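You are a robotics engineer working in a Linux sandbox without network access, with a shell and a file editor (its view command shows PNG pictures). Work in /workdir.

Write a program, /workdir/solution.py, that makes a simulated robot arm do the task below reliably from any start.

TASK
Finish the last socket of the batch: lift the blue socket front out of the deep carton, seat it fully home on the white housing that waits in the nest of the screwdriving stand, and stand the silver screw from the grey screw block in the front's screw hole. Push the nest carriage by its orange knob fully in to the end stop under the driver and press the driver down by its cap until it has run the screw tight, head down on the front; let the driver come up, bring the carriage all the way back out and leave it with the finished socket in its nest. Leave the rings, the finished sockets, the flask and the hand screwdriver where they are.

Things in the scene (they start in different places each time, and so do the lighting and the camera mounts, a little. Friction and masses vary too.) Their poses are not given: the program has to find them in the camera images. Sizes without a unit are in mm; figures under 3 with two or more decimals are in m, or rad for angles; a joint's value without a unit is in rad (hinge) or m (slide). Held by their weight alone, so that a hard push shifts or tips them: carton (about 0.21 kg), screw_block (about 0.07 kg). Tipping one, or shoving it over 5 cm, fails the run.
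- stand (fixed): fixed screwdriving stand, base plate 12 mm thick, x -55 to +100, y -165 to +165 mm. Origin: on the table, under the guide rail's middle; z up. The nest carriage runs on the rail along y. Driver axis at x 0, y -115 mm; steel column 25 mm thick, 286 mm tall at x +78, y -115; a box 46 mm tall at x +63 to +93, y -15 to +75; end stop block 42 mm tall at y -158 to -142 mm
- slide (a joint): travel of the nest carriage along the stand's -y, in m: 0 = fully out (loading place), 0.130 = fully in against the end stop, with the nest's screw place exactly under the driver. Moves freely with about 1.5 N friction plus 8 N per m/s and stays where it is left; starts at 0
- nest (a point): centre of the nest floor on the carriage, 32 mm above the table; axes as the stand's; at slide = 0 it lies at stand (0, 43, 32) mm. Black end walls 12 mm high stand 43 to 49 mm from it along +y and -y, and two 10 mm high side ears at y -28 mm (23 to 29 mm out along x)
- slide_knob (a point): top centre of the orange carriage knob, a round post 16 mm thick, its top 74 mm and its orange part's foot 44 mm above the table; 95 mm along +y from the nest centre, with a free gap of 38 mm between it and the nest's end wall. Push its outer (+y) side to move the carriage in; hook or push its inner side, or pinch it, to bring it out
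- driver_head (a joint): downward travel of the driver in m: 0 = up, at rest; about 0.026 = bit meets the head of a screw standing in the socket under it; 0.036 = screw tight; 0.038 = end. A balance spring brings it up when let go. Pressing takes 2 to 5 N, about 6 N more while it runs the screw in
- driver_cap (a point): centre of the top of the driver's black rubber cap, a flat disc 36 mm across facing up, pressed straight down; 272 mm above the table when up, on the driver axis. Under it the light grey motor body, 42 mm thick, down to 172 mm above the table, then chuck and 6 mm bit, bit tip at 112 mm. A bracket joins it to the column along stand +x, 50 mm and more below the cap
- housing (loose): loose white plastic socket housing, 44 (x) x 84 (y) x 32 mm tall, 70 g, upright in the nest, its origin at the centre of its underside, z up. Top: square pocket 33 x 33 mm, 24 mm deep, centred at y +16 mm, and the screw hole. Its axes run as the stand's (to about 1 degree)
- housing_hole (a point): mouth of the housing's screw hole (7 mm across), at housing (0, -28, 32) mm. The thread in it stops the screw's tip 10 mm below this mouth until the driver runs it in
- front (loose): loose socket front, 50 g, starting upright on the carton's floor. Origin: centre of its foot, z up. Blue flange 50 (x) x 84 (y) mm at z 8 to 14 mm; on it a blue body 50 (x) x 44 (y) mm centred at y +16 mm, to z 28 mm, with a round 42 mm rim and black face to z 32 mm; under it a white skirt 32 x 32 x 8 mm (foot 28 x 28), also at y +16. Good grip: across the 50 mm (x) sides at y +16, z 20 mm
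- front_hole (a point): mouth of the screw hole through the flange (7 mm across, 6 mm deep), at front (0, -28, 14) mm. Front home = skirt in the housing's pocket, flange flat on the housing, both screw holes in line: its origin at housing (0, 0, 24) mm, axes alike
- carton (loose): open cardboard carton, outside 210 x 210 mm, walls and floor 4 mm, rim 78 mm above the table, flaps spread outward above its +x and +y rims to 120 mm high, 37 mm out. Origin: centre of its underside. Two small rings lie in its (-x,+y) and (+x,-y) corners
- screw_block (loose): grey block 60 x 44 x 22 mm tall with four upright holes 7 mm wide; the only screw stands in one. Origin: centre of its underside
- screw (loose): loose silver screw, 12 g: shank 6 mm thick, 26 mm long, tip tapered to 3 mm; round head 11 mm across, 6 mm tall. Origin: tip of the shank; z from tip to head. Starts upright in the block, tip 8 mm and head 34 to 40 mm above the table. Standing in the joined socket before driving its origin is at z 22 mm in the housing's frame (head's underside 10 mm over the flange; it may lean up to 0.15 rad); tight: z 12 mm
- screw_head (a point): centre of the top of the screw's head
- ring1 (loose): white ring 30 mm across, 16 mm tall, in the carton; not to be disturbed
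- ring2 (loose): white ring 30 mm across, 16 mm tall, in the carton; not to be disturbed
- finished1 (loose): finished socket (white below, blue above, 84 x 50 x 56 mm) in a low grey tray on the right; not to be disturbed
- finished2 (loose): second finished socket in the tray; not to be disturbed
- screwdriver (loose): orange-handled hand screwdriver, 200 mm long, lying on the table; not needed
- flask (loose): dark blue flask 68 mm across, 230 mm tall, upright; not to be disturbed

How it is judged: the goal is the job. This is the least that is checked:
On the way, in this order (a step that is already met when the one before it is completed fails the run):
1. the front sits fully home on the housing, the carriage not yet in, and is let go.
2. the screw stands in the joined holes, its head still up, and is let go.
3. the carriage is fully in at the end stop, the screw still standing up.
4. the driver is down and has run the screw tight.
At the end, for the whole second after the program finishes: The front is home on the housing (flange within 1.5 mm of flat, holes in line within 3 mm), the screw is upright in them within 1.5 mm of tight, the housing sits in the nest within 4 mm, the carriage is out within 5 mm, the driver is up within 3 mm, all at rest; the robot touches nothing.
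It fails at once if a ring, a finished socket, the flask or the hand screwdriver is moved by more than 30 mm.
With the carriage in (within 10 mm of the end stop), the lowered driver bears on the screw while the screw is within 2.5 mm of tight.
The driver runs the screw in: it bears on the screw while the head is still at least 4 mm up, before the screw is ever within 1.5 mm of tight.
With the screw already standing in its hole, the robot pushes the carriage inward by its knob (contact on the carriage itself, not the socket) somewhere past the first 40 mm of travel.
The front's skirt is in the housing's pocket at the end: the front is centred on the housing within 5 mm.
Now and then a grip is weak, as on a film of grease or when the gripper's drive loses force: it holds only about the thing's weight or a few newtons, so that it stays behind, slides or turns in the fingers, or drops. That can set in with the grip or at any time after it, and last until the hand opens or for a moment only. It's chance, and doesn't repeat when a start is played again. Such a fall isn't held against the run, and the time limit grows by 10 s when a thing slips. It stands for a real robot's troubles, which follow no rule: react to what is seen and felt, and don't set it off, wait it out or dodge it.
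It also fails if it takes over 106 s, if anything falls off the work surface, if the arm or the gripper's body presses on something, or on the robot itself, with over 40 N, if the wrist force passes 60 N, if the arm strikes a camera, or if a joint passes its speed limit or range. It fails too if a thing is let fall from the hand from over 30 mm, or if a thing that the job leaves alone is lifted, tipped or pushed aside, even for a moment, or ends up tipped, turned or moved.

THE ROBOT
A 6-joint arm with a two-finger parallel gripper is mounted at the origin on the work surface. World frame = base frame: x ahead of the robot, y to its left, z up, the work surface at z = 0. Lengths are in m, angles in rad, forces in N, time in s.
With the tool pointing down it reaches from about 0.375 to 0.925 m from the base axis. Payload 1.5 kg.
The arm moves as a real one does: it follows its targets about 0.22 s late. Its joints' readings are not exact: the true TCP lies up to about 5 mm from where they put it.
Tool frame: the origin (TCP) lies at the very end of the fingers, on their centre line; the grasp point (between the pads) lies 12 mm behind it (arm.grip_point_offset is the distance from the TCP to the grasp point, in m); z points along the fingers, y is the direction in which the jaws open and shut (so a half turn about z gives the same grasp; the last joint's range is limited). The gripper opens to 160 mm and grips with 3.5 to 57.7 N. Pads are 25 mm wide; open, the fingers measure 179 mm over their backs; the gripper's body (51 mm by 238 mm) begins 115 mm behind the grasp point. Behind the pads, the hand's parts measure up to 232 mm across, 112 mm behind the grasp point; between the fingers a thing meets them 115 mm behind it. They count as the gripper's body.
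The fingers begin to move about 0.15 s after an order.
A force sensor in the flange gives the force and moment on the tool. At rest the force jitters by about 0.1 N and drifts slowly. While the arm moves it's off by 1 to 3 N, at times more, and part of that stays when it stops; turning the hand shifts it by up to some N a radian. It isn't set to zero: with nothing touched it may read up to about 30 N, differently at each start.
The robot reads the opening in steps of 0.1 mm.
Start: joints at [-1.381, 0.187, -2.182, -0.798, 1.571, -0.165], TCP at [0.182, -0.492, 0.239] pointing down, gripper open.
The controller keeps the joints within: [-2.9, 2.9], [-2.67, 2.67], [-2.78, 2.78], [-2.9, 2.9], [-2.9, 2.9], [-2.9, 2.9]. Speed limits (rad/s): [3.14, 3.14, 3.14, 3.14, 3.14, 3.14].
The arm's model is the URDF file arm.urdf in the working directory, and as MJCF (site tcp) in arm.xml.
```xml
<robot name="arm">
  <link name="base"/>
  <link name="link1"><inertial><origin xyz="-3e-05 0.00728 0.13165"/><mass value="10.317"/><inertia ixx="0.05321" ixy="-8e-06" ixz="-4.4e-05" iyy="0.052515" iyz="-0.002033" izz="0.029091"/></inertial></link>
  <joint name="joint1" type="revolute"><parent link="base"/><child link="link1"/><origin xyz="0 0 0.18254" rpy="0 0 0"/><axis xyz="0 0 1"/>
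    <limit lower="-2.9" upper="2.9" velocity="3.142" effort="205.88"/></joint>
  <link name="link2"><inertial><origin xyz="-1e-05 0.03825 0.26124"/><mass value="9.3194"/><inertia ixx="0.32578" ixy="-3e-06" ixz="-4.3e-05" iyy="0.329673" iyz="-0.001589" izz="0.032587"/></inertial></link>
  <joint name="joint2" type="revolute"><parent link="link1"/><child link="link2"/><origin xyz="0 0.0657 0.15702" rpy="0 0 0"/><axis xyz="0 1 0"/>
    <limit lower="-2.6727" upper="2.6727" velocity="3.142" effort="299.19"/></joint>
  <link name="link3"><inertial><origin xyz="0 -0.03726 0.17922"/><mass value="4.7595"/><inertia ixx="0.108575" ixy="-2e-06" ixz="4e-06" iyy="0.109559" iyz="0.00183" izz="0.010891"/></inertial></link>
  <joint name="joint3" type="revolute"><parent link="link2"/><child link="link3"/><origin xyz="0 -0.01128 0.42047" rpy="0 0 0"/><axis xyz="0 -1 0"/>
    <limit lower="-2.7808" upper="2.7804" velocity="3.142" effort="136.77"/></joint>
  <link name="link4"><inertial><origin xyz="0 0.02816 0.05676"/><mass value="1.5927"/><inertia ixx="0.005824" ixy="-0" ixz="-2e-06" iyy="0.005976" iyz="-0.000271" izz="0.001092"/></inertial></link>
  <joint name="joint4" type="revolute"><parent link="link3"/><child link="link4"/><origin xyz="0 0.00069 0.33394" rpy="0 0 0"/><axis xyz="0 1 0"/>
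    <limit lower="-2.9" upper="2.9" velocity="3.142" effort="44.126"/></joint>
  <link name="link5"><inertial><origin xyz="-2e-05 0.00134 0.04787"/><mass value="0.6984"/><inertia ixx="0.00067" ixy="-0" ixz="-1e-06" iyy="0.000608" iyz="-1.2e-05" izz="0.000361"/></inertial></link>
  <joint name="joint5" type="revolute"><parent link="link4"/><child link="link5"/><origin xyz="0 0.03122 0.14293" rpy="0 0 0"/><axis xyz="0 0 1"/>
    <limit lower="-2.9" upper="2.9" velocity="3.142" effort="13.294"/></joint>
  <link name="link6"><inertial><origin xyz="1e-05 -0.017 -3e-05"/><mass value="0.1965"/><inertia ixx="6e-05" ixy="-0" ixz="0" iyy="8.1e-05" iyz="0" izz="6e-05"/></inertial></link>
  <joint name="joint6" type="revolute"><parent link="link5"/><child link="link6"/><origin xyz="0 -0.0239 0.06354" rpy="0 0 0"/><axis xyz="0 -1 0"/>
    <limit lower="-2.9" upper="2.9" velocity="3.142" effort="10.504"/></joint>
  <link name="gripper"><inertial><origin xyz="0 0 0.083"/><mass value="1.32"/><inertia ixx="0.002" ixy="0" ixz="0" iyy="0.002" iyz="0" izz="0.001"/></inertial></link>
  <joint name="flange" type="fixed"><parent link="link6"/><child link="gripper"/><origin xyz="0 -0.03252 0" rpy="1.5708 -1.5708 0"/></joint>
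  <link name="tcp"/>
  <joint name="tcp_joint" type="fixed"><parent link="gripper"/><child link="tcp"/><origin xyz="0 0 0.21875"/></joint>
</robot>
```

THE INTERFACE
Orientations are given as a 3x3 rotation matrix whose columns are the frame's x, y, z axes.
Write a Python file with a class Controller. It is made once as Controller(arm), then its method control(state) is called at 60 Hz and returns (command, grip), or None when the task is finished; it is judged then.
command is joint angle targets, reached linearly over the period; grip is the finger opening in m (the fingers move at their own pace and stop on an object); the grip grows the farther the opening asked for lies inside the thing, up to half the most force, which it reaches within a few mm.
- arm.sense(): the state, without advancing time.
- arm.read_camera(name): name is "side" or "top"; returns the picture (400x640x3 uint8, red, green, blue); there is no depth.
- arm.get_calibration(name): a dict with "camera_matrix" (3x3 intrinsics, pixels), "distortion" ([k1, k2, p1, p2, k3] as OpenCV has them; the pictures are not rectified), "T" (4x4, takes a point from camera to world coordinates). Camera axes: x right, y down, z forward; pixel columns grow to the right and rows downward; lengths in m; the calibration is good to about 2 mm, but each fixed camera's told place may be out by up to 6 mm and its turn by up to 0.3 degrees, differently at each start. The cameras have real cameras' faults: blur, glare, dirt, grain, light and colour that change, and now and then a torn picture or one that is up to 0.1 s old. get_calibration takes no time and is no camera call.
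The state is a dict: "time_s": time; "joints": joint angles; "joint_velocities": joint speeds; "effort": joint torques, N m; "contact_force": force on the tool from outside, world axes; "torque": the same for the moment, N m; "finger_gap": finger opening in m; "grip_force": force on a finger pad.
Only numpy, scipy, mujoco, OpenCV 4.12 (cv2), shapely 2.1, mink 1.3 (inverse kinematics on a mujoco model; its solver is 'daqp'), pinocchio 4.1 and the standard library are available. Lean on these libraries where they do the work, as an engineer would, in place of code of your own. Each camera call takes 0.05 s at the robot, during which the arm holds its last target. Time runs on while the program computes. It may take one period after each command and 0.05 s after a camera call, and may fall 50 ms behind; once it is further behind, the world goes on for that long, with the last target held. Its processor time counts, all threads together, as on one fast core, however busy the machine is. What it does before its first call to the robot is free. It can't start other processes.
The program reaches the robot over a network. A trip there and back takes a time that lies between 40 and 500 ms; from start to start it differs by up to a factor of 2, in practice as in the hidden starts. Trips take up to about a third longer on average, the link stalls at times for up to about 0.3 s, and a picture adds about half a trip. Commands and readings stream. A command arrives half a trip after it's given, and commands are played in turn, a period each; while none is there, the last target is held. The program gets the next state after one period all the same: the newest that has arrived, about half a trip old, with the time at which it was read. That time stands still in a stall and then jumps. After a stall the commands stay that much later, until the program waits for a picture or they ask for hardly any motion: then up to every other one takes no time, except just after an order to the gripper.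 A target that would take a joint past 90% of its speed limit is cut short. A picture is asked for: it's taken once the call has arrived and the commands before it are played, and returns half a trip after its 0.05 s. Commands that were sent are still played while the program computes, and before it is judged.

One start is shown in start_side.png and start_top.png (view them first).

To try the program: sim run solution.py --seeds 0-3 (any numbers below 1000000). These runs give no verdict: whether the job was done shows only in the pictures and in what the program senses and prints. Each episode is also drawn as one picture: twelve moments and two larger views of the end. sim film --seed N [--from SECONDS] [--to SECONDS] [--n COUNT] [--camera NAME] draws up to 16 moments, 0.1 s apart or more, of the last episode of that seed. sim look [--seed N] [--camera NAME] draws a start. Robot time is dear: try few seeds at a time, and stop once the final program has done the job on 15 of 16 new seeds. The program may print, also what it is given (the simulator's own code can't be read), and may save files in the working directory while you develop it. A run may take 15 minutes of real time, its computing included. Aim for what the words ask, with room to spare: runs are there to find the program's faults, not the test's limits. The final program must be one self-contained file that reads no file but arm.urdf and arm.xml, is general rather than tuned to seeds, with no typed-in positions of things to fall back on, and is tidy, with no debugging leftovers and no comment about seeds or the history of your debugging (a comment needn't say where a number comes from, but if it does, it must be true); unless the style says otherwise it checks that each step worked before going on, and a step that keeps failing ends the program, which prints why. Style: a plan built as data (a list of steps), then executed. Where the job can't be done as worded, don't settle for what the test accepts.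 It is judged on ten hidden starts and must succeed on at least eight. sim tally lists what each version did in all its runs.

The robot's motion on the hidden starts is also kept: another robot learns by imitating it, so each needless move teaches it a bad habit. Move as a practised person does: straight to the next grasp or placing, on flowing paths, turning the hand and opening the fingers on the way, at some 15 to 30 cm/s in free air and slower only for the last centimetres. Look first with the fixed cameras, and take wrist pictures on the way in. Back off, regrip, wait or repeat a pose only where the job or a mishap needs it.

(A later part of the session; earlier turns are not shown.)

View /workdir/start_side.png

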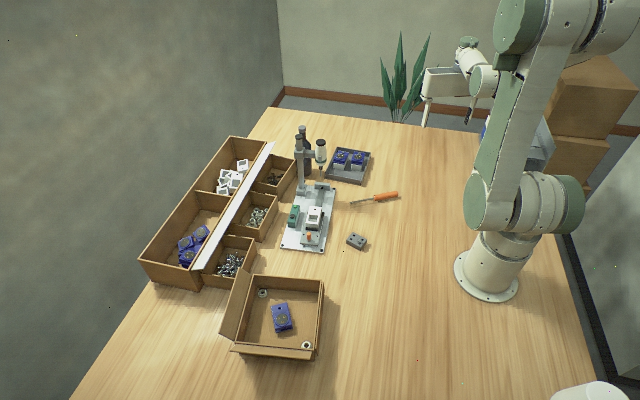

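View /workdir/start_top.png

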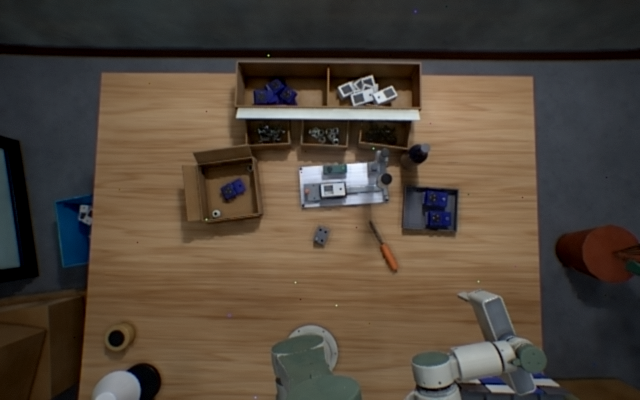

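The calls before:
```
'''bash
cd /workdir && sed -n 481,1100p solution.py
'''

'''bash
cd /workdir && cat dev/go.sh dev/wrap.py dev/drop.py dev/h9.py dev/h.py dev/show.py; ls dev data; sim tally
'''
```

```text
            change = blur(change, 0.7)
            narrow = change - cv2.medianBlur(cv2.medianBlur(change, 5), 5)
            thin[camera] = blur(np.linalg.norm(narrow @ YCC.T * np.float32([1, 3, 3]), axis=2), 1.3)
        spots = []
        for z, area in floors:
            x0, y0, x1, y1 = area.bounds
            xs, ys = np.meshgrid(np.arange(x0, x1, 2 * MM), np.arange(y0, y1, 2 * MM))
            grid = np.dstack([xs, ys, np.full_like(xs, (z + 4) * MM)])
            score = np.sqrt(np.prod([camera.sample(thin[camera], grid) for camera in self.cameras], axis=0))
            score *= shapely.contains_xy(area, xs, ys)
            best = np.unravel_index(score.argmax(), score.shape)
            spots.append((score[best] / np.median(score[score > 0]), np.r_[grid[best][:2], z * MM, 0, 0]))
        strength, spot = max(spots, key=lambda item: item[0])
        print('   lying', spots)
        if strength < 3:
            raise Setback('the screw is not seen anywhere it could be picked up')
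        fits = [Fit(LYING_SCREW, camera, changes[camera], spot, radius=32) for camera in self.cameras]

        def cost(poses):
            for fit, pose in zip(fits, poses):
                fit.poses = pose[None]
            return sum(fit.explain().cost for fit in fits)

        rough = sorted((shifted(spot + (0, 0, 0, yaw, 0), y=y) for yaw in ALL_YAWS for y in (3, 13)),
                       key=lambda pose: cost([pose, pose]))[:3]
        trials = []
        for pose in rough + [shifted(rough[0], y=3 - HEAD_TO_TIP) + (0, 0, 0, np.pi, 0)]:
            cost([pose, pose])
            trials.append([fit.refine().poses[0] for fit in fits])
        print('   ', [(round(cost(t)), np.degrees([t[0][3], t[1][3]]).round(), offset(*t).round(1)) for t in trials])
        screw = midway(*min(trials, key=cost))
        screw[3] = wrap(screw[3])
        return screw

    def fit_over_nest(self, subject, poses, gap):
        """A fit to the last side picture, around one of the bodies named in `poses`."""
        order = [subject] + [name for name in poses if name != subject]
        groups = [('stand', [BOX]), ('carriage', CARRIAGE_PARTS), ('hand', finger_parts(1, gap)),
                  ('front', FRONT_PARTS), ('hand', finger_parts(-1, gap) + HAND_PARTS)]
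        shape = Shape(*[(order.index(name), parts) for name, parts in groups])
        return self.fit(shape, self.side, [poses[name] for name in order])

    def front_in_fingers(self, poses, gap):
        """The front's pose and match in a new side picture, taking its height to be as expected."""
        picture = self.pictures[self.side] = self.side.read()
        expected = poses['front']
        _, rough = search(FRONT, self.side, picture, expected[2] / MM, 0.003, around(expected, 0.018), [expected[3]])
        hand = shifted(poses['hand'], x=offset(expected, rough)[0])
        fit = self.fit_over_nest('front', {**poses, 'hand': hand, 'front': rough}, gap)
        start, trials = fit.poses, []
        for nearer, pitch in ((-4, 0.0), (3, 0.25)):
            fit.poses = np.array([shifted(rough, y=nearer) + (0, 0, 0, 0, pitch), *start[1:]])
            trials.append(fit.refine(SLIDE + TILT + SLIDE_SECOND, rounds=10).poses)
        fit.best_of(trials)
        print('   pitch', np.degrees(fit.poses[0, 4]))
        if abs(fit.poses[0, 4]) < 0.06:
            fit.poses[0, 4] = 0
            fit.refine(SLIDE + SLIDE_SECOND)
        return fit.poses[0], fit.explain().match


# ---------------------------------------------------------------------------------------- motion

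START_JOINTS = np.array([-1.381, 0.187, -2.182, -0.798, 1.571, -0.165])
HAND_TO_TOOL = np.array([[0, -1, 0], [-1, 0, 0], [0, 0, -1.0]])
FAST, GENTLE, ACCELERATION = 0.28, 0.06, 0.8
LEAST_YAW = -0.85
FIRM_GRIP = 20  # N
LAG = 0.5       # s from a command to the reading that shows it, roughly
TURN_ARM = 0.2  # m of path that a radian of turn counts as

# A point on a path: the speed on the way to it, and how far before it the corner is rounded.
Way = namedtuple('Way', 'pose speed rounding', defaults=(FAST, 0.04))


def trajectory(start, ways):
    """Poses, one a period, through rounded corners, within the speed and acceleration limits."""
    scale = np.array([1, 1, 1, TURN_ARM, TURN_ARM])
    corners = np.array([start] + [way.pose for way in ways]) * scale
    lengths = np.linalg.norm(np.diff(corners, axis=0), axis=1) + 1e-9
    points, limits = [corners[:1]], [[0.0]]
    u = np.linspace(0, 1, 31)[1:, None]
    for i, way in enumerate(ways):
        corner, last = corners[i + 1], i == len(ways) - 1
        cut = 0 if last else min(way.rounding, 0.95 * np.linalg.norm(corner - points[-1][-1]), 0.6 * lengths[i + 1])
        entry = corner + (corners[i] - corner) * cut / lengths[i]
        points.append(points[-1][-1] + u * (entry - points[-1][-1]))
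        limits.append([way.speed] * len(u))
        if not last:
            leave = corner + (corners[i + 2] - corner) * cut / lengths[i + 1]
            points.append((1 - u) ** 2 * entry + 2 * u * (1 - u) * corner + u ** 2 * leave)
            limits.append([max(way.speed, ways[i + 1].speed)] * len(u))
    points, speed = np.vstack(points), np.concatenate(limits)
    steps = np.diff(points, axis=0)
    ds = np.linalg.norm(steps, axis=1) + 1e-12
    bend = 2 * np.linalg.norm(np.diff(steps / ds[:, None], axis=0), axis=1) / (ds[1:] + ds[:-1])
    speed[1:-1] = np.minimum(speed[1:-1], np.maximum(np.sqrt(ACCELERATION / (bend + 1e-9)), 0.01))
    speed[-1] = 0
    for i in range(len(ds)):
        speed[i + 1] = min(speed[i + 1], np.sqrt(speed[i] ** 2 + 2 * ACCELERATION * ds[i]))
    for i in reversed(range(len(ds))):
        speed[i] = min(speed[i], np.sqrt(speed[i + 1] ** 2 + 2 * ACCELERATION * ds[i]))
    times = np.r_[0, np.cumsum(2 * ds / (speed[1:] + speed[:-1]))]
    window = np.hanning(11)[1:-1]
    ticks = np.arange(1 - len(window), times[-1] / DT + len(window)) * DT
    return np.column_stack([np.convolve(np.interp(ticks, times, column), window / window.sum(), 'valid')
                            for column in points.T]) / scale


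class Hand:
    """Moves of the gripper. Each is a generator that sets the targets and yields once a period."""

    def __init__(self):
        self.model = mujoco.MjModel.from_xml_path('arm.xml')
        self.data = mujoco.MjData(self.model)
        self.state = None
        self.forces = deque(maxlen=10)
        self.half_turns = 0
        self.held_width = None  # of the thing last gripped, until the fingers are opened
        self.slipped = False    # the grip has been weak since then
        self.lost_at = None     # where the hand was when the thing left the fingers
        self.felt = []          # (travel, resistance) during the last press

    def update(self, state):
        if self.state is None:
            # The start pose is known, so the first reading shows the joint readings' error.
            error = state['joints'] - START_JOINTS
            self.reading_error = error if np.abs(error).max() < 0.02 else np.zeros(6)
            self.joints = state['joints'] - self.reading_error
            position, turn = self.forward(self.joints)
            self.target = np.r_[position, np.arctan2(-turn[1, 1], -turn[0, 1]), 0]
            self.opening = state['finger_gap']
        if self.state is None or state['time_s'] > self.state['time_s']:
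            self.forces.append(state['contact_force'])
        self.state = state
        self.gap = state['finger_gap'] / MM
        self.pose = np.r_[self.forward(state['joints'] - self.reading_error)[0], self.target[3:]]
        if self.holding():
            self.slipped |= state['grip_force'] < FIRM_GRIP
            if self.gap < self.held_width - 3:
                self.lost_at = self.pose

    def holding(self):
        return self.held_width is not None and self.lost_at is None

    def forward(self, joints):
        self.data.qpos[:] = joints
        mujoco.mj_kinematics(self.model, self.data)
        return self.data.site_xpos[0].copy(), self.data.site_xmat[0].reshape(3, 3).copy()

    def command(self):
        goal, J = rotation(self.target) @ HAND_TO_TOOL * ((-1) ** self.half_turns, (-1) ** self.half_turns, 1), np.zeros((6, 6))
        for _ in range(3):
            position, turn = self.forward(self.joints)
            error = np.r_[self.target[:3] - position, Rotation.from_matrix(goal @ turn.T).as_rotvec()]
            mujoco.mj_comPos(self.model, self.data)
            mujoco.mj_jacSite(self.model, self.data, J[:3], J[3:], 0)
            self.joints = self.joints + np.linalg.solve(J.T @ J + 1e-5 * np.eye(6), J.T @ error)
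        return self.joints + self.reading_error, self.opening

    def prepare_for(self, yaw):
        """Picks the way round of the jaws that keeps the last joint in range from `yaw` to zero."""
        half_turns = int(yaw < LEAST_YAW)
        self.target[3] -= np.pi * (half_turns - self.half_turns)
        self.half_turns = half_turns

    def force(self, samples=3):
        return np.mean(list(self.forces)[-samples:], axis=0)

    def lag(self):
        return np.linalg.norm(offset(self.target, self.pose))

    def wait(self, done, seconds):
        """Holds still until done() or for so many seconds of readings. Returns done()."""
        start = self.state['time_s']
        while not done() and self.state['time_s'] < start + seconds:
            yield
        return done()

    def settle(self, within):
        return (yield from self.wait(lambda: self.lag() < within, 2.0))

    def move(self, *ways, abort=None, then_open=None):
        """Follows a path, or slows to a halt on it and returns False if abort() comes true.

        then_open = (share of the path's time, opening in mm) sets the fingers on the way.
        """
        path = trajectory(self.target, ways)
        clock, rate = 0.0, 1.0
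        while clock < len(path) - 1 and rate > 0:
            if rate < 1 or (abort and abort()):
                rate -= 0.08
            clock = min(clock + max(rate, 0), len(path) - 1)
            i = min(int(clock), len(path) - 2)
            self.target = path[i] + (clock - i) * (path[i + 1] - path[i])
            if then_open and clock >= then_open[0] * len(path):
                self.opening = then_open[1] * MM
            yield
        return rate == 1

    def press(self, goal, lead, force):
        """Goes slowly and straight to a pose until `force` N resists. Returns whether it did.

        The command stays within `lead` mm of the arm as last read, which bounds the force whatever
        the link's delay.
        """
        start = self.target.copy()
        length = np.linalg.norm(offset(start, goal))
        along = (goal - start)[:3] / (length * MM)
        free, free_at, done, give_up = None, -np.inf, 0.0, self.state['time_s'] + 2
        self.felt = []
        while True:
            reached = (self.pose - start)[:3] @ along / MM
            if free is None or free_at + 0.6 < reached < 0:  # the sensor's zero, while the arm still gets on
                free, free_at = self.force(6), reached
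            resistance = (free - self.force()) @ along
            self.felt.append((reached, resistance))
            if resistance > force:
                self.target = start + (goal - start) * reached / length
                return True
            if reached > length - 0.2 or self.state['time_s'] > give_up:
                return False
            step = min(length - done, np.clip((max(reached, 0) + lead - done) * 0.25, 0, lead * DT / LAG))
            if step > 0.005:
                give_up = max(give_up, self.state['time_s'] + 2 * LAG)
            done += step
            self.target = start + (goal - start) * done / length
            yield

    def grip(self, width):
        """Closes on a thing so many mm wide, once more if the grip is weak. Returns whether it holds."""
        def firm():
            return self.state['grip_force'] > FIRM_GRIP

        for _ in range(2):
            self.opening = (width - 8) * MM
            yield from self.wait(lambda: firm() or self.gap < width - 4, 1.2)
            if abs(self.gap - width) > 3:
                break
            if firm():
                self.held_width, self.slipped, self.lost_at = width, False, None
                return True
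            yield from self.release(width + 8)
            yield from self.wait(lambda: self.gap > width + 4, 1.0)
        return False

    def release(self, opening):
        """Opens to so many mm, holding still for as long as the fingers take to let go."""
        self.opening, self.held_width = opening * MM, None
        for _ in range(round(0.25 / DT)):
            yield


# ------------------------------------------------------------------------------------------- job

FRONT_WIDTH, HEAD_WIDTH = 50, 11
FRONT_GRIP = (0, -3, 8)   # the TCP in the front's frame, near its centre of mass
SCREW_GRIP = (0, 0, 22)   # the TCP from the screw's tip
CARRY_Z = 100             # a height that clears the carton's rim, the knob and the socket
HOVER_Z = HOUSING_TOP + 15
KNOB_TOUCH = 20.5         # from the knob's axis to the TCP when the fingers' edge touches the knob
KNOB_Z = 54
LIGHT_GRIP = 9.9          # an opening at which the screw can turn between the pads
HOLE_SEARCH = [(0, 0), (0, 3), (0, -3), (0, -6), (0, 6), (2.5, 1.5), (2.5, -1.5), (-2.5, -1.5), (-2.5, 1.5)]


def footprint(pose, outline):
    return shapely.Polygon(place(pose, np.c_[outline, np.zeros(len(outline))])[:, :2])


class Job:
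    """The steps. Poses are kept in the arm's own coordinates, as well as these are known."""

    def __init__(self, arm):
        self.arm, self.hand = arm, Hand()
        self.slide = 0.0            # the carriage's travel, mm
        self.nest_touched = False

    def on_stand(self, y, z):
        return shifted(self.stand, 0, y, z)

    def up_to(self, z):
        """The way straight up to a height, or none if the hand is there already."""
        return [Way(at_height(self.hand.target, z))] if self.hand.target[2] < (z - 5) * MM else []

    def carry(self, name, *ways):
        if not (yield from self.hand.move(*ways, abort=lambda: not self.hand.holding())):
            raise Setback(f'the {name} slipped out of the fingers')

    def survey(self):
        self.home = self.hand.target.copy()
        self.eyes = Eyes(self.arm)
        self.eyes.look()
        self.first_pictures = dict(self.eyes.pictures)
        self.stand = self.eyes.find_stand()
        self.front = self.eyes.find_front([CARTON_FLOOR])
        self.front_start = self.front.copy()
        self.block, self.screw = self.eyes.find_block()
        if self.screw is None:
            raise Setback('no screw is seen in the block')
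        yield from ()

    # The front

    def pick_front(self):
        hand = self.hand
        grasp = shifted(self.front, *FRONT_GRIP)
        hand.prepare_for(grasp[3])
        hand.opening = 84 * MM
        over = at_height(grasp, 150 if abs(grasp[3]) < 1 else 190)
        yield from hand.move(Way(over, rounding=0.08), Way(raised(grasp, 25)), Way(grasp, 0.1))
< truncated lines 312-330 >
..., gap):
        front, match = self.eyes.front_in_fingers(self.over_nest(expected), gap)
        print('   see', match, offset(expected, front))
        if match < 0.55 or abs(front[4]) > 0.3:
            raise Setback('the front is askew')
        return front

    def calibrate(self, front):
        """Ties the cameras to the arm's coordinates by the hand that holds the front, in the last picture."""
        hand = self.hand
        seen = shifted(hand.pose, x=offset(hand.pose, front)[0])
        seen = shifted(seen, y=self.eyes.fit_over_nest('hand', self.over_nest(front, seen), hand.gap).scan(range(-12, 13, 6)))
        if self.nest_touched:
            moved = self.eyes.fit_over_nest('carriage', self.over_nest(front, seen), hand.gap).scan(range(-21, 7, 3))
            print('   carriage', moved)
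            self.slide = max(0, self.slide - moved * (abs(moved) > 1.5))
        error = (hand.pose - seen)[:2]
        print('   error', error / MM)
        for pose in (self.stand, self.block, self.screw, self.front_start, front, self.eyes.top.centre, self.eyes.side.centre):
            pose[:2] += error

    def aim_front(self):
        """Sees how the front lies in the fingers."""
        expected = shifted(self.hand.pose, *np.negative(FRONT_GRIP))
        front = self.see_front(expected, self.hand.gap)
        # To the side camera, a front that has slid down in the fingers looks nearer than it is.
        nearer = offset(expected, front)[1] - 18 * np.sin(front[4])
        if nearer > (1 if self.hand.slipped else 3.5):
            sight = offset(expected, np.r_[self.eyes.side.centre, 0, 0])
            front = self.eyes.side.slid(front, front[2] / MM - nearer * sight[2] / sight[1])
            print('   slid', offset(expected, front))
        self.calibrate(front)
        self.front = front
        yield from ()

    def seat_front(self):
        hand, front = self.hand, self.front
        aims = deque([0, -2.5, 2.5])
        for attempt in range(4):
            self.socket = self.on_stand(POCKET_Y - self.slide + aims[0], SEATED_Z)
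            seat = shifted(self.socket, *offset(front, hand.pose))
            seat[4] = hand.pose[4] - front[4]
            start = raised(seat, HOUSING_TOP - SEATED_Z + 3)
            if attempt:
                yield from hand.move(Way(raised(hand.target, 6), GENTLE, 0.002), Way(start, GENTLE))
                yield from hand.settle(1)
            else:
                yield from hand.move(Way(raised(start, 2), GENTLE, 0.004), Way(start, GENTLE))
            yield from hand.press(seat, lead=4, force=5)
            self.nest_touched = True
            self.socket[:2] += (hand.pose - seat)[:2]
            print('   seat', (hand.pose - seat)[2] / MM)
            if not hand.holding() or hand.pose[2] < seat[2] + 3 * MM:
                return
            # Stopped high: either it is home and hangs low in the fingers, or it stands on the rim.
            yield from hand.settle(1)
            front = self.see_front(self.socket, hand.gap)
            if np.linalg.norm(offset(self.socket, front)) < 3.5:
                self.socket[:2] = front[:2]
                return
            front, slide = self.eyes.side.slid(front, HOUSING_TOP), self.slide
            aimed_well = abs(offset(self.socket, front)[1]) < 2 and not front[4]
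            self.calibrate(front)
            if aimed_well and slide == self.slide:
                aims.rotate(-1)
        raise Setback('the skirt does not find the pocket')

    def leave_front(self):
        yield from self.hand.release(64)
        front = self.see_front(self.socket, 64)
        if np.linalg.norm(offset(self.socket, front)) > 4 or abs(front[4]) > 0.1:
            raise Setback('the front does not sit flat on the housing')
        self.slide = max(0, POCKET_Y - offset(self.stand, self.socket)[1])

    # The screw

    def pick_screw(self):
        hand = self.hand
        self.screw_grip = SCREW_GRIP
        grasp = shifted(np.r_[self.screw[:3], self.stand[3:]], *SCREW_GRIP)
        height, ways = CARRY_Z + 15, []
        if np.linalg.norm(offset(grasp, hand.target)[:2]) > 20:
            ways = [*self.up_to(height), Way(at_height(grasp, height), rounding=0.06)]
        yield from hand.move(*ways, Way(raised(grasp, 20)), Way(grasp, 0.08), then_open=(0.3 if ways else 0, 30))
        yield from hand.settle(6)
        if not (yield from hand.grip(HEAD_WIDTH)):
            raise Setback('the fingers did not close firmly on the screw')

    def over_hole(self, tip_z, x=0, y=0):
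        """The hand's pose with the held screw's tip at this height, and x, y off the socket's hole."""
        return shifted(at_height(shifted(self.socket, x, y + HOLE_Y - POCKET_Y), tip_z), *self.screw_grip)

    def screw_lost(self):
        """The setback that fits the place where the screw left the fingers."""
        if np.linalg.norm(offset(self.screw, self.hand.lost_at) - SCREW_GRIP) < 22:
            return LeftBehind('the screw stayed in the block')
        if np.linalg.norm(offset(self.over_hole(FLANGE_TOP), self.hand.lost_at)[:2]) < 6:
            return Unsure('the screw slipped out of the fingers over the hole')
        return Setback('the screw slipped out of the fingers')

    def carry_screw(self):
        hand = self.hand
        high = self.over_hole(CARRY_Z)
        yield from hand.move(Way(raised(hand.target, 16), 0.1), Way(at_height(hand.target, high[2] / MM), rounding=0.05),
                             Way(high, rounding=0.018), Way(self.over_hole(FLANGE_TOP + 5), GENTLE),
                             abort=lambda: not hand.holding())
        if not hand.holding():
            raise self.screw_lost()

    def stand_screw(self):
        hand = self.hand
        for x, y in HOLE_SEARCH:
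            if x or y:
                lifted = raised(hand.target, 3.5)
                beside = at_height(self.over_hole(0, x, y), lifted[2] / MM - 1)
                yield from hand.move(Way(lifted, GENTLE, 0.001), Way(beside, GENTLE))
                yield from hand.settle(1)
            stopped = yield from hand.press(self.over_hole(THREAD_Z - 2.5, x, y), lead=3.5, force=3)
            tip_z = hand.pose[2] / MM - self.screw_grip[2]
            print('   screw', x, y, stopped, tip_z)
            if not hand.holding():
                raise self.screw_lost()
            if tip_z < FLANGE_TOP - 5:
                if not stopped or abs(tip_z - THREAD_Z) > 2.5:
                    raise Unsure('the screw was not felt to reach the thread')
                yield from hand.release(26)
                return
        raise Setback('the screw does not find the hole')

    # The stand

    def push_in(self):
        hand = self.hand
        touch = self.on_stand(KNOB_Y + KNOB_TOUCH - self.slide, KNOB_Z)
        behind, stop = shifted(touch, y=11), shifted(touch, y=self.slide - TRAVEL)
        yield from hand.move(Way(at_height(hand.target, CARRY_Z + 8), rounding=0.012),
                             Way(at_height(behind, CARRY_Z), rounding=0.02), Way(behind, rounding=0.008),
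                             Way(shifted(touch, y=-6), 0.04), Way(shifted(stop, y=2), 0.12), then_open=(0.15, 0))
        stopped = yield from hand.press(shifted(stop, y=-14), lead=6, force=5)
        print('   stop', stopped, offset(stop, hand.pose))
        if not stopped or offset(stop, hand.pose)[1] > 8:
            raise Setback('the carriage was not felt to reach the end stop')
        self.knob_in = shifted(hand.target, y=-KNOB_TOUCH)
        self.cap = shifted(at_height(self.knob_in, CAP_Z), y=DRIVER_Y - KNOB_Y + TRAVEL)

    def go_to_cap(self):
        clear = shifted(self.hand.target, y=6, z=6)
        yield from self.hand.move(Way(clear, 0.1, 0.005), Way(at_height(clear, CAP_Z + 35), rounding=0.06),
                                  Way(raised(self.cap, 30), rounding=0.025), Way(raised(self.cap, 4), 0.1),
                                  Way(raised(self.cap, 4 - BIT_MEETS), 0.04))

    def drive(self):
        hand = self.hand
        stopped = yield from hand.press(raised(self.cap, -SCREW_TIGHT - 8), lead=4, force=13)
        travel, resistance = np.array(hand.felt).T
        running = resistance[(travel > travel[-1] - 7) & (travel < travel[-1] - 2)]
        print('   drive', stopped, offset(self.cap, hand.pose), np.median(running))

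    def pull_out(self):
        hand = self.hand
        touch = shifted(self.knob_in, y=-KNOB_TOUCH)
        gap, out = shifted(self.knob_in, y=-27), shifted(touch, y=TRAVEL)
        yield from hand.move(Way(raised(self.cap, 2), 0.1), Way(raised(self.cap, 28), rounding=0.02),
                             Way(at_height(gap, CAP_Z + 28), rounding=0.04), Way(at_height(gap, CARRY_Z)),
                             Way(gap, 0.12, 0.004), Way(shifted(touch, y=6), 0.04), Way(shifted(out, y=-1), 0.12))
        stopped = yield from hand.press(shifted(out, y=7), lead=6, force=4)
        print('   out', stopped, offset(out, hand.pose))

    def withdraw(self):
        hand = self.hand
        clear = shifted(hand.target, y=-4, z=4)
        yield from hand.move(Way(clear, GENTLE, 0.003), Way(at_height(clear, 130)))
        yield from hand.settle(3)

    # After a mishap

    def stand_aside(self):
        """Takes the arm back to where it started, out of the cameras' way, and looks."""
        ways = self.up_to(190)
        if ways:
            yield from self.hand.move(*ways)
        self.hand.prepare_for(0)
        yield from self.hand.move(Way(self.home))
        yield from self.hand.settle(5)
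        self.eyes.look()

    def put_front_down(self):
        """If the front is still held aloft, stands it on the carton's floor; then lets go."""
        hand = self.hand
        if hand.holding():
            floor = shifted(self.front_start, *FRONT_GRIP)
            yield from hand.move(*self.up_to(150), Way(at_height(floor, 150)), Way(raised(floor, 45)),
                                 abort=lambda: not hand.holding())
            if hand.holding():
                yield from hand.press(floor, lead=5, force=18)
        yield from hand.release(84)

    def find_front(self):
        hand = self.hand
        yield from hand.move(Way(np.r_[at_height(hand.target, 190)[:4], 0]))
        yield from hand.settle(10)
        self.eyes.look()
        try:
            front = self.eyes.find_front([0] + STAND_LEVELS)
        except Setback:
            yield from self.stand_aside()
            front = self.eyes.find_front([0] + STAND_LEVELS)
        if footprint(self.stand, STAND_PARTS[0].outline).contains(shapely.Point(front[:2])):
            self.front = self.eyes.find_front(STAND_LEVELS)
        else:
            in_carton = np.linalg.norm(offset(self.front_start, front)[:2]) < 100
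            self.front = self.eyes.find_front([CARTON_FLOOR if in_carton else 0])

    def feel_for_screw(self):
        """Lets go, and pinches at a height that only a screw standing in the hole reaches."""
        hand = self.hand
        yield from hand.release(26)
        yield from hand.move(Way(at_height(self.over_hole(0), FLANGE_TOP + HEAD_WIDTH + 1), GENTLE))
        yield from hand.wait(lambda: hand.lag() < 2 and hand.gap > 20, 2)
        found = yield from hand.grip(HEAD_WIDTH)
        yield from hand.release(26)
        if not found:
            raise Setback('no screw stands in the hole')

    def find_screw(self):
        hand = self.hand
        if hand.holding():
            table = shifted(self.on_stand(KNOB_Y, 0), -85, 0, self.screw_grip[2])
            yield from hand.move(*self.up_to(130), Way(at_height(table, 130)), Way(raised(table, 10), 0.1))
            yield from hand.press(raised(table, -4), lead=4, force=3)
        yield from hand.release(30)
        yield from self.stand_aside()
        self.block, screw = self.eyes.find_block()
        if screw is None:
            raise Fallen('the screw is not in the block')
        self.screw = screw

    def pick_lying_screw(self):
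        hand = self.hand
        plate, block = footprint(self.stand, STAND_PARTS[0].outline), footprint(self.block, BLOCK_PARTS[0].outline)
        fittings = shapely.union_all([footprint(self.stand, part.outline) for part in STAND_PARTS if 12 < part.z1 < 100])
        within = shapely.LineString([self.block[:2], self.socket[:2]]).buffer(0.12)
        within -= shapely.Point(self.front_start[:2]).buffer(0.11)
        floors = [(0, within - plate - block.buffer(3 * MM)), (PLATE_TOP, within & plate - fittings.buffer(5 * MM))]
        screw = self.eyes.find_lying_screw(self.first_pictures, floors)
        obstacles = fittings if screw[2] else plate | block

        def room(along):
            return min(obstacles.distance(footprint(shifted(screw, y=along), rect(9 * side, 19 * side, -12.5, 12.5)))
                       for side in (1, -1))

        along = max((0, 4, -4), key=lambda along: min(room(along), 4 * MM))
        print('   room', along, room(along))
        if room(along) < 1 * MM:
            raise Setback('the fallen screw lies where the fingers have no room')
        grasp = shifted(screw, y=along)
        hand.prepare_for(grasp[3])
        yield from hand.move(Way(at_height(grasp, 170), rounding=0.05), Way(raised(grasp, 25)),
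                             Way(raised(grasp, 5), GENTLE), then_open=(0, 18))
        yield from hand.press(raised(grasp, -4), lead=2.5, force=3)
        yield from hand.move(Way(raised(hand.target, 1), GENTLE))
        yield from hand.settle(0.5)
        print('   floor', hand.pose[2] / MM)
        if not (yield from hand.grip(HEAD_WIDTH)):
            raise Setback('the fingers did not close on the fallen screw\'s head')
        self.screw_grip = (0, along, HEAD_TO_TIP - 4.5)

    def right_screw(self):
        """Sets the tip against the end of the plate and swings the lightly held head up over it."""
        hand = self.hand
        tip = shifted(self.stand, -30, PLATE_END, 6)
        # The first push sets the head at a known place between the pads.
        along = self.screw_grip[1] - 4
        head_to_hand = np.array([0, along, -4.5])

        def head_at(y, z):
            return shifted(tip, *(head_to_hand + (0, y, z)))

        start = head_at(HEAD_TO_TIP + 11, 3.5)
        yield from self.carry('screw', Way(at_height(hand.target, CARRY_Z + 15)),
                              Way(at_height(start, CARRY_Z + 15), rounding=0.02), Way(raised(start, 15)), Way(start, GENTLE))
        hand.opening = LIGHT_GRIP * MM
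        yield from hand.settle(1)
        arc = [Way(head_at(HEAD_TO_TIP * np.sin(lean), HEAD_TO_TIP * np.cos(lean)), 0.02, 0.003)
               for lean in np.radians([83, 70, 55, 40, 25])]
        yield from hand.move(*arc, Way(head_at(3, HEAD_TO_TIP), 0.02))
        yield from hand.settle(0.8)
        hand.opening = (HEAD_WIDTH - 8) * MM
        self.screw_grip = tuple(head_to_hand + (0, 0, HEAD_TO_TIP))
        if not hand.holding():
            raise Setback('the screw slipped out of the fingers')
```

```text
#!/bin/bash
cd /workdir; (cat solution.py; sed "s/__EXTRA__/${2:-()}/" dev/wrap.py; cat ${3:-/dev/null}) > dev/logged.py; sim run dev/logged.py --seeds $1 | python dev/ren.py | grep -v FILE

import pickle as _pk, time as _t, os as _os
np.set_printoptions(precision=3,suppress=True,linewidth=200)
class _Arm:
    def __init__(s,arm): s.arm=arm; s.pics=[]; s.tag=''
    def get_calibration(s,n): return s.arm.get_calibration(n)
    def read_camera(s,n):
        p=s.arm.read_camera(n); s.pics.append((s.tag,n,p,s.arm.sense(),len(s.log))); return p
_Base=Controller
EXTRA=__EXTRA__
class Controller(_Base):
    def __init__(s,arm):
        s.a=_Arm(arm); s.a.log=s.log=[]; super().__init__(s.a); s.last=None
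    def control(s,st):
        try: r=super().control(st)
        except Exception:
            import traceback; print(traceback.format_exc()); r=None
        h=s.job.hand; tag=s.step.name
        if tag!=s.last:
            s.tl=getattr(s,'tl','')+' %s %.1f,'%(tag,st['time_s']); s.last=tag; s.a.tag=tag
            if tag in EXTRA:
                for n in ('top','side'): s.a.read_camera(n)
        s.log.append((tag,st,h.target.copy(),h.pose.copy(),h.opening))
        if r is None:
            s.a.tag='end'; print(s.tl)
            for n in ('top','side'): s.a.read_camera(n)
            f='data/r%d_%d.pkl'%(_t.time()*1000,_os.getpid())
            _pk.dump(dict(log=s.log,pics=s.a.pics,cal={n:s.a.get_calibration(n) for n in ('top','side')},job={k:v for k,v in vars(s.job).items() if isinstance(v,np.ndarray)}),open(f,'wb')); print('FILE',f)
        return r

_Logged=Controller
class Controller(_Logged):
    WHAT,T0,T1,STOP=__CFG__
    def control(s,st):
        if not hasattr(s,'when'): s.when=np.random.default_rng(int.from_bytes(_os.urandom(4))).uniform(s.T0,s.T1); s.k=0; print('DROP',s.WHAT,s.when)
        if s.STOP and s.k and s.step.name==s.STOP: s.periods=iter(())
        r=super().control(st)
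        if s.step.name=='carry '+s.WHAT and s.k<9999:
            s.k+=1
            if 0<s.k/60-s.when<.25: return r[0],(.0135 if s.WHAT=='screw' else .052)
        elif s.k: s.k=9999
        return r
from h import *
import solution
rows=[]
for sd in sys.argv[1:]:
    d,a,e=load(sd); j=Job(a); j.eyes=e; j.first_pictures=dict(e.pictures); j.stand=e.find_stand(); j.front_start=e.find_front([4]); j.socket=j.on_stand(59,56)
    a.q=[p[2] for p in d['pics'] if p[0]=='find screw'][:2]
    if not a.q: continue
    e.look(); j.block,s=e.find_block(); print('SEED',sd,s)
    got=[]; o=e.find_lying_screw
    def w(*k): got.append(o(*k)); raise Setback('')
    e.find_lying_screw=w
    try: next(j.pick_lying_screw())
    except Setback as x: print(x)
    P=got[0] if got else j.block; row=[]
    for c in e.cameras:
        u=np.int32(c.project(place(P,(0,-13,0)))); im=cv2.resize(np.uint8(e.pictures[c])[u[1]-15:u[1]+15,u[0]-15:u[0]+15,::-1],None,fx=10,fy=10,interpolation=cv2.INTER_CUBIC)
        if got:
            q=np.int32((c.project(place(P,[(0,0,5.5),(0,-29,2)]))-u+15.5)*10); cv2.circle(im,tuple(q[0].tolist()),3,(0,0,255),-1);cv2.circle(im,tuple(q[1].tolist()),2,(0,255,0),-1)
        cv2.putText(im,sd,(2,15),0,.6,(255,0,0)); row.append(im)
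    rows.append(np.hstack(row))
while len(rows)%3: rows.append(rows[0]*0)
cv2.imwrite('/tmp/a.png',np.vstack([np.hstack(rows[i:i+3]) for i in range(0,len(rows),3)]))
import sys,pickle; sys.path.insert(0,'.')
from solution import *
np.set_printoptions(precision=1,suppress=True,linewidth=200)
class A:
    def __init__(s,d): s.d=d; s.q=[]
    def get_calibration(s,n): return s.d['cal'][n]
    def read_camera(s,n): return s.q.pop(0)
def load(sd):
    d=pickle.load(open(f'data/r{sd}.pkl','rb')); a=A(d); e=Eyes(a); a.q=[d['pics'][0][2],d['pics'][1][2]]; e.look(); return d,a,e
def rgb(f,v):
    v=v.reshape(f.size[1],f.size[0],3)/[1,2,2]; v=v/f.seen[:,0].mean()*110
    return cv2.resize(np.clip(v@np.linalg.inv(YCC).T,0,255).astype(np.uint8)[...,::-1],(230,270),interpolation=cv2.INTER_NEAREST)
if __name__=='__main__':
  rows=[]
  for sd in sys.argv[1:]:
    d,a,e=load(sd); S=e.find_stand()
    tag,n,pic,st,k=d['pics'][2]; T=d['log'][k-1][2]; a.q=[pic]
    f=e.fit_held_front(shifted(T,*-np.array(FRONT_GRIP)),T,S,50); P=f.poses.copy(); row=[rgb(f,f.seen),rgb(f,f.draw(P))]
    o=[offset(S,P[0]),offset(P[1],P[0]),'%.0f'%f.cost]
    f.refine([(0,0),(0,1),(0,4),(1,0),(1,1)],15); o+=['pitch',offset(S,shifted(f.poses[0],0,16,0))-(0,16,0),np.degrees(f.poses[0,4:]),'%.0f'%f.cost]; row+=[rgb(f,f.draw(f.poses))]
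    pp=[p for p in d['pics'] if p[0]=='pick the screw' and p[1]=='side']
    if pp:
        tag,n,pic,st,k=pp[0]; T2=d['log'][k-1][2];a.q=[pic];g=e.fit_held_front(shifted(S,0,43,56),T2+P[1]-T,S,64); o+=['seated',offset(S,g.poses[0]),'pred',offset(S,P[0]+T2-T)]; row+=[rgb(g,g.draw(g.poses))]
    else: row+=[row[0]*0]
    print(sd,*o); rows.append(np.hstack(row))
  if len(rows)%2: rows.append(rows[0]*0)
  cv2.imwrite('/tmp/a.png',np.vstack([np.hstack(rows[i:i+2]) for i in range(0,len(rows),2)]))
import sys,pickle; sys.path.insert(0,'.')
from solution import *
np.set_printoptions(precision=1,suppress=True,linewidth=200)
d=pickle.load(open(f'data/r{sys.argv[1]}.pkl','rb')); S=d['job']['stand']; n=int(sys.argv[3]) if len(sys.argv)>3 else 8
f0=None
for i,(tag,st,t,p,o) in enumerate(d['log']):
    if any(w in tag for w in sys.argv[2].split(',')):
        if f0 is None: f0=st['contact_force'];m0=st['torque']
        if i%n==0: print(tag[:12],'%.2f'%st['time_s'],offset(S,t),offset(S,p),'F',(st['contact_force']-f0)@rotation(S),'M',(st['torque']-m0)@rotation(S)/.22,'g %.1f %.1f'%(st['finger_gap']*1e3,st['grip_force']))
data:
drop
g0.pkl
g1.pkl
g10.pkl
g11.pkl
g12.pkl
g13.pkl
g14.pkl
g15.pkl
g16.pkl
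g17.pkl
g18.pkl
g19.pkl
g2.pkl
g3.pkl
g4.pkl
g5.pkl
g6.pkl
g7.pkl
g8.pkl
g9.pkl
p0.pkl
p1.pkl
r10.pkl
r11.pkl
r12.pkl
r13.pkl
r14.pkl
r15.pkl
r16.pkl
r17.pkl
r18.pkl
r19.pkl
r2.pkl
r20.pkl
r21.pkl
r22.pkl
r23.pkl
r24.pkl
r25.pkl
r26.pkl
r27.pkl
r28.pkl
r29.pkl
r3.pkl
r4.pkl
r5.pkl
r6.pkl
r7.pkl
r8.pkl
r9.pkl
rd22.pkl
rd23.pkl
rd24.pkl
rd25.pkl
rd26.pkl
rd27.pkl
rd28.pkl
rd29.pkl

dev:
dips.py
drop.py
go.sh
grab.py
h.py
h2.py
h3.py
h4.py
h5.py
h6.py
h7.py
h8.py
h9.py
logged.py
motion.py
pd.py
pics.py
plot.py
probe.py
probe_body.py
ren.py
sheet.py
show.py
t1.py
t2.py
t3.py
t4.py
t5.py
t6.py
t7.py
vis.py
wrap.py
z.py
version 1, dev/grab.py: 2 runs, on seeds 0-1; peak wrist force 0 N, highest fall 0 mm, largest shift of a thing to be left alone 0 mm
version 2, dev/grab.py: 20 runs, on seeds 0-19; peak wrist force 0 N, highest fall 0 mm, largest shift of a thing to be left alone 0 mm
version 3, dev/probe.py: 2 runs, on seeds 0-1; peak wrist force 44 N, highest fall 0 mm, largest shift of a thing to be left alone 0 mm
version 4, dev/logged.py: 2 runs, on seeds 2-3; peak wrist force 30 N, highest fall 0 mm, largest shift of a thing to be left alone 1 mm
version 5, dev/logged.py: 8 runs, on seeds 2,4-10; peak wrist force 31 N, highest fall 0 mm, largest shift of a thing to be left alone 1 mm
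version 6, dev/logged.py: 12 runs, on seeds 10-21; peak wrist force 34 N, highest fall 0 mm, largest shift of a thing to be left alone 4 mm
version 7, dev/logged.py: 8 runs, on seeds 22-29; peak wrist force 42 N, highest fall 62 mm, largest shift of a thing to be left alone 3 mm
The program as it stands hasn't run.
```

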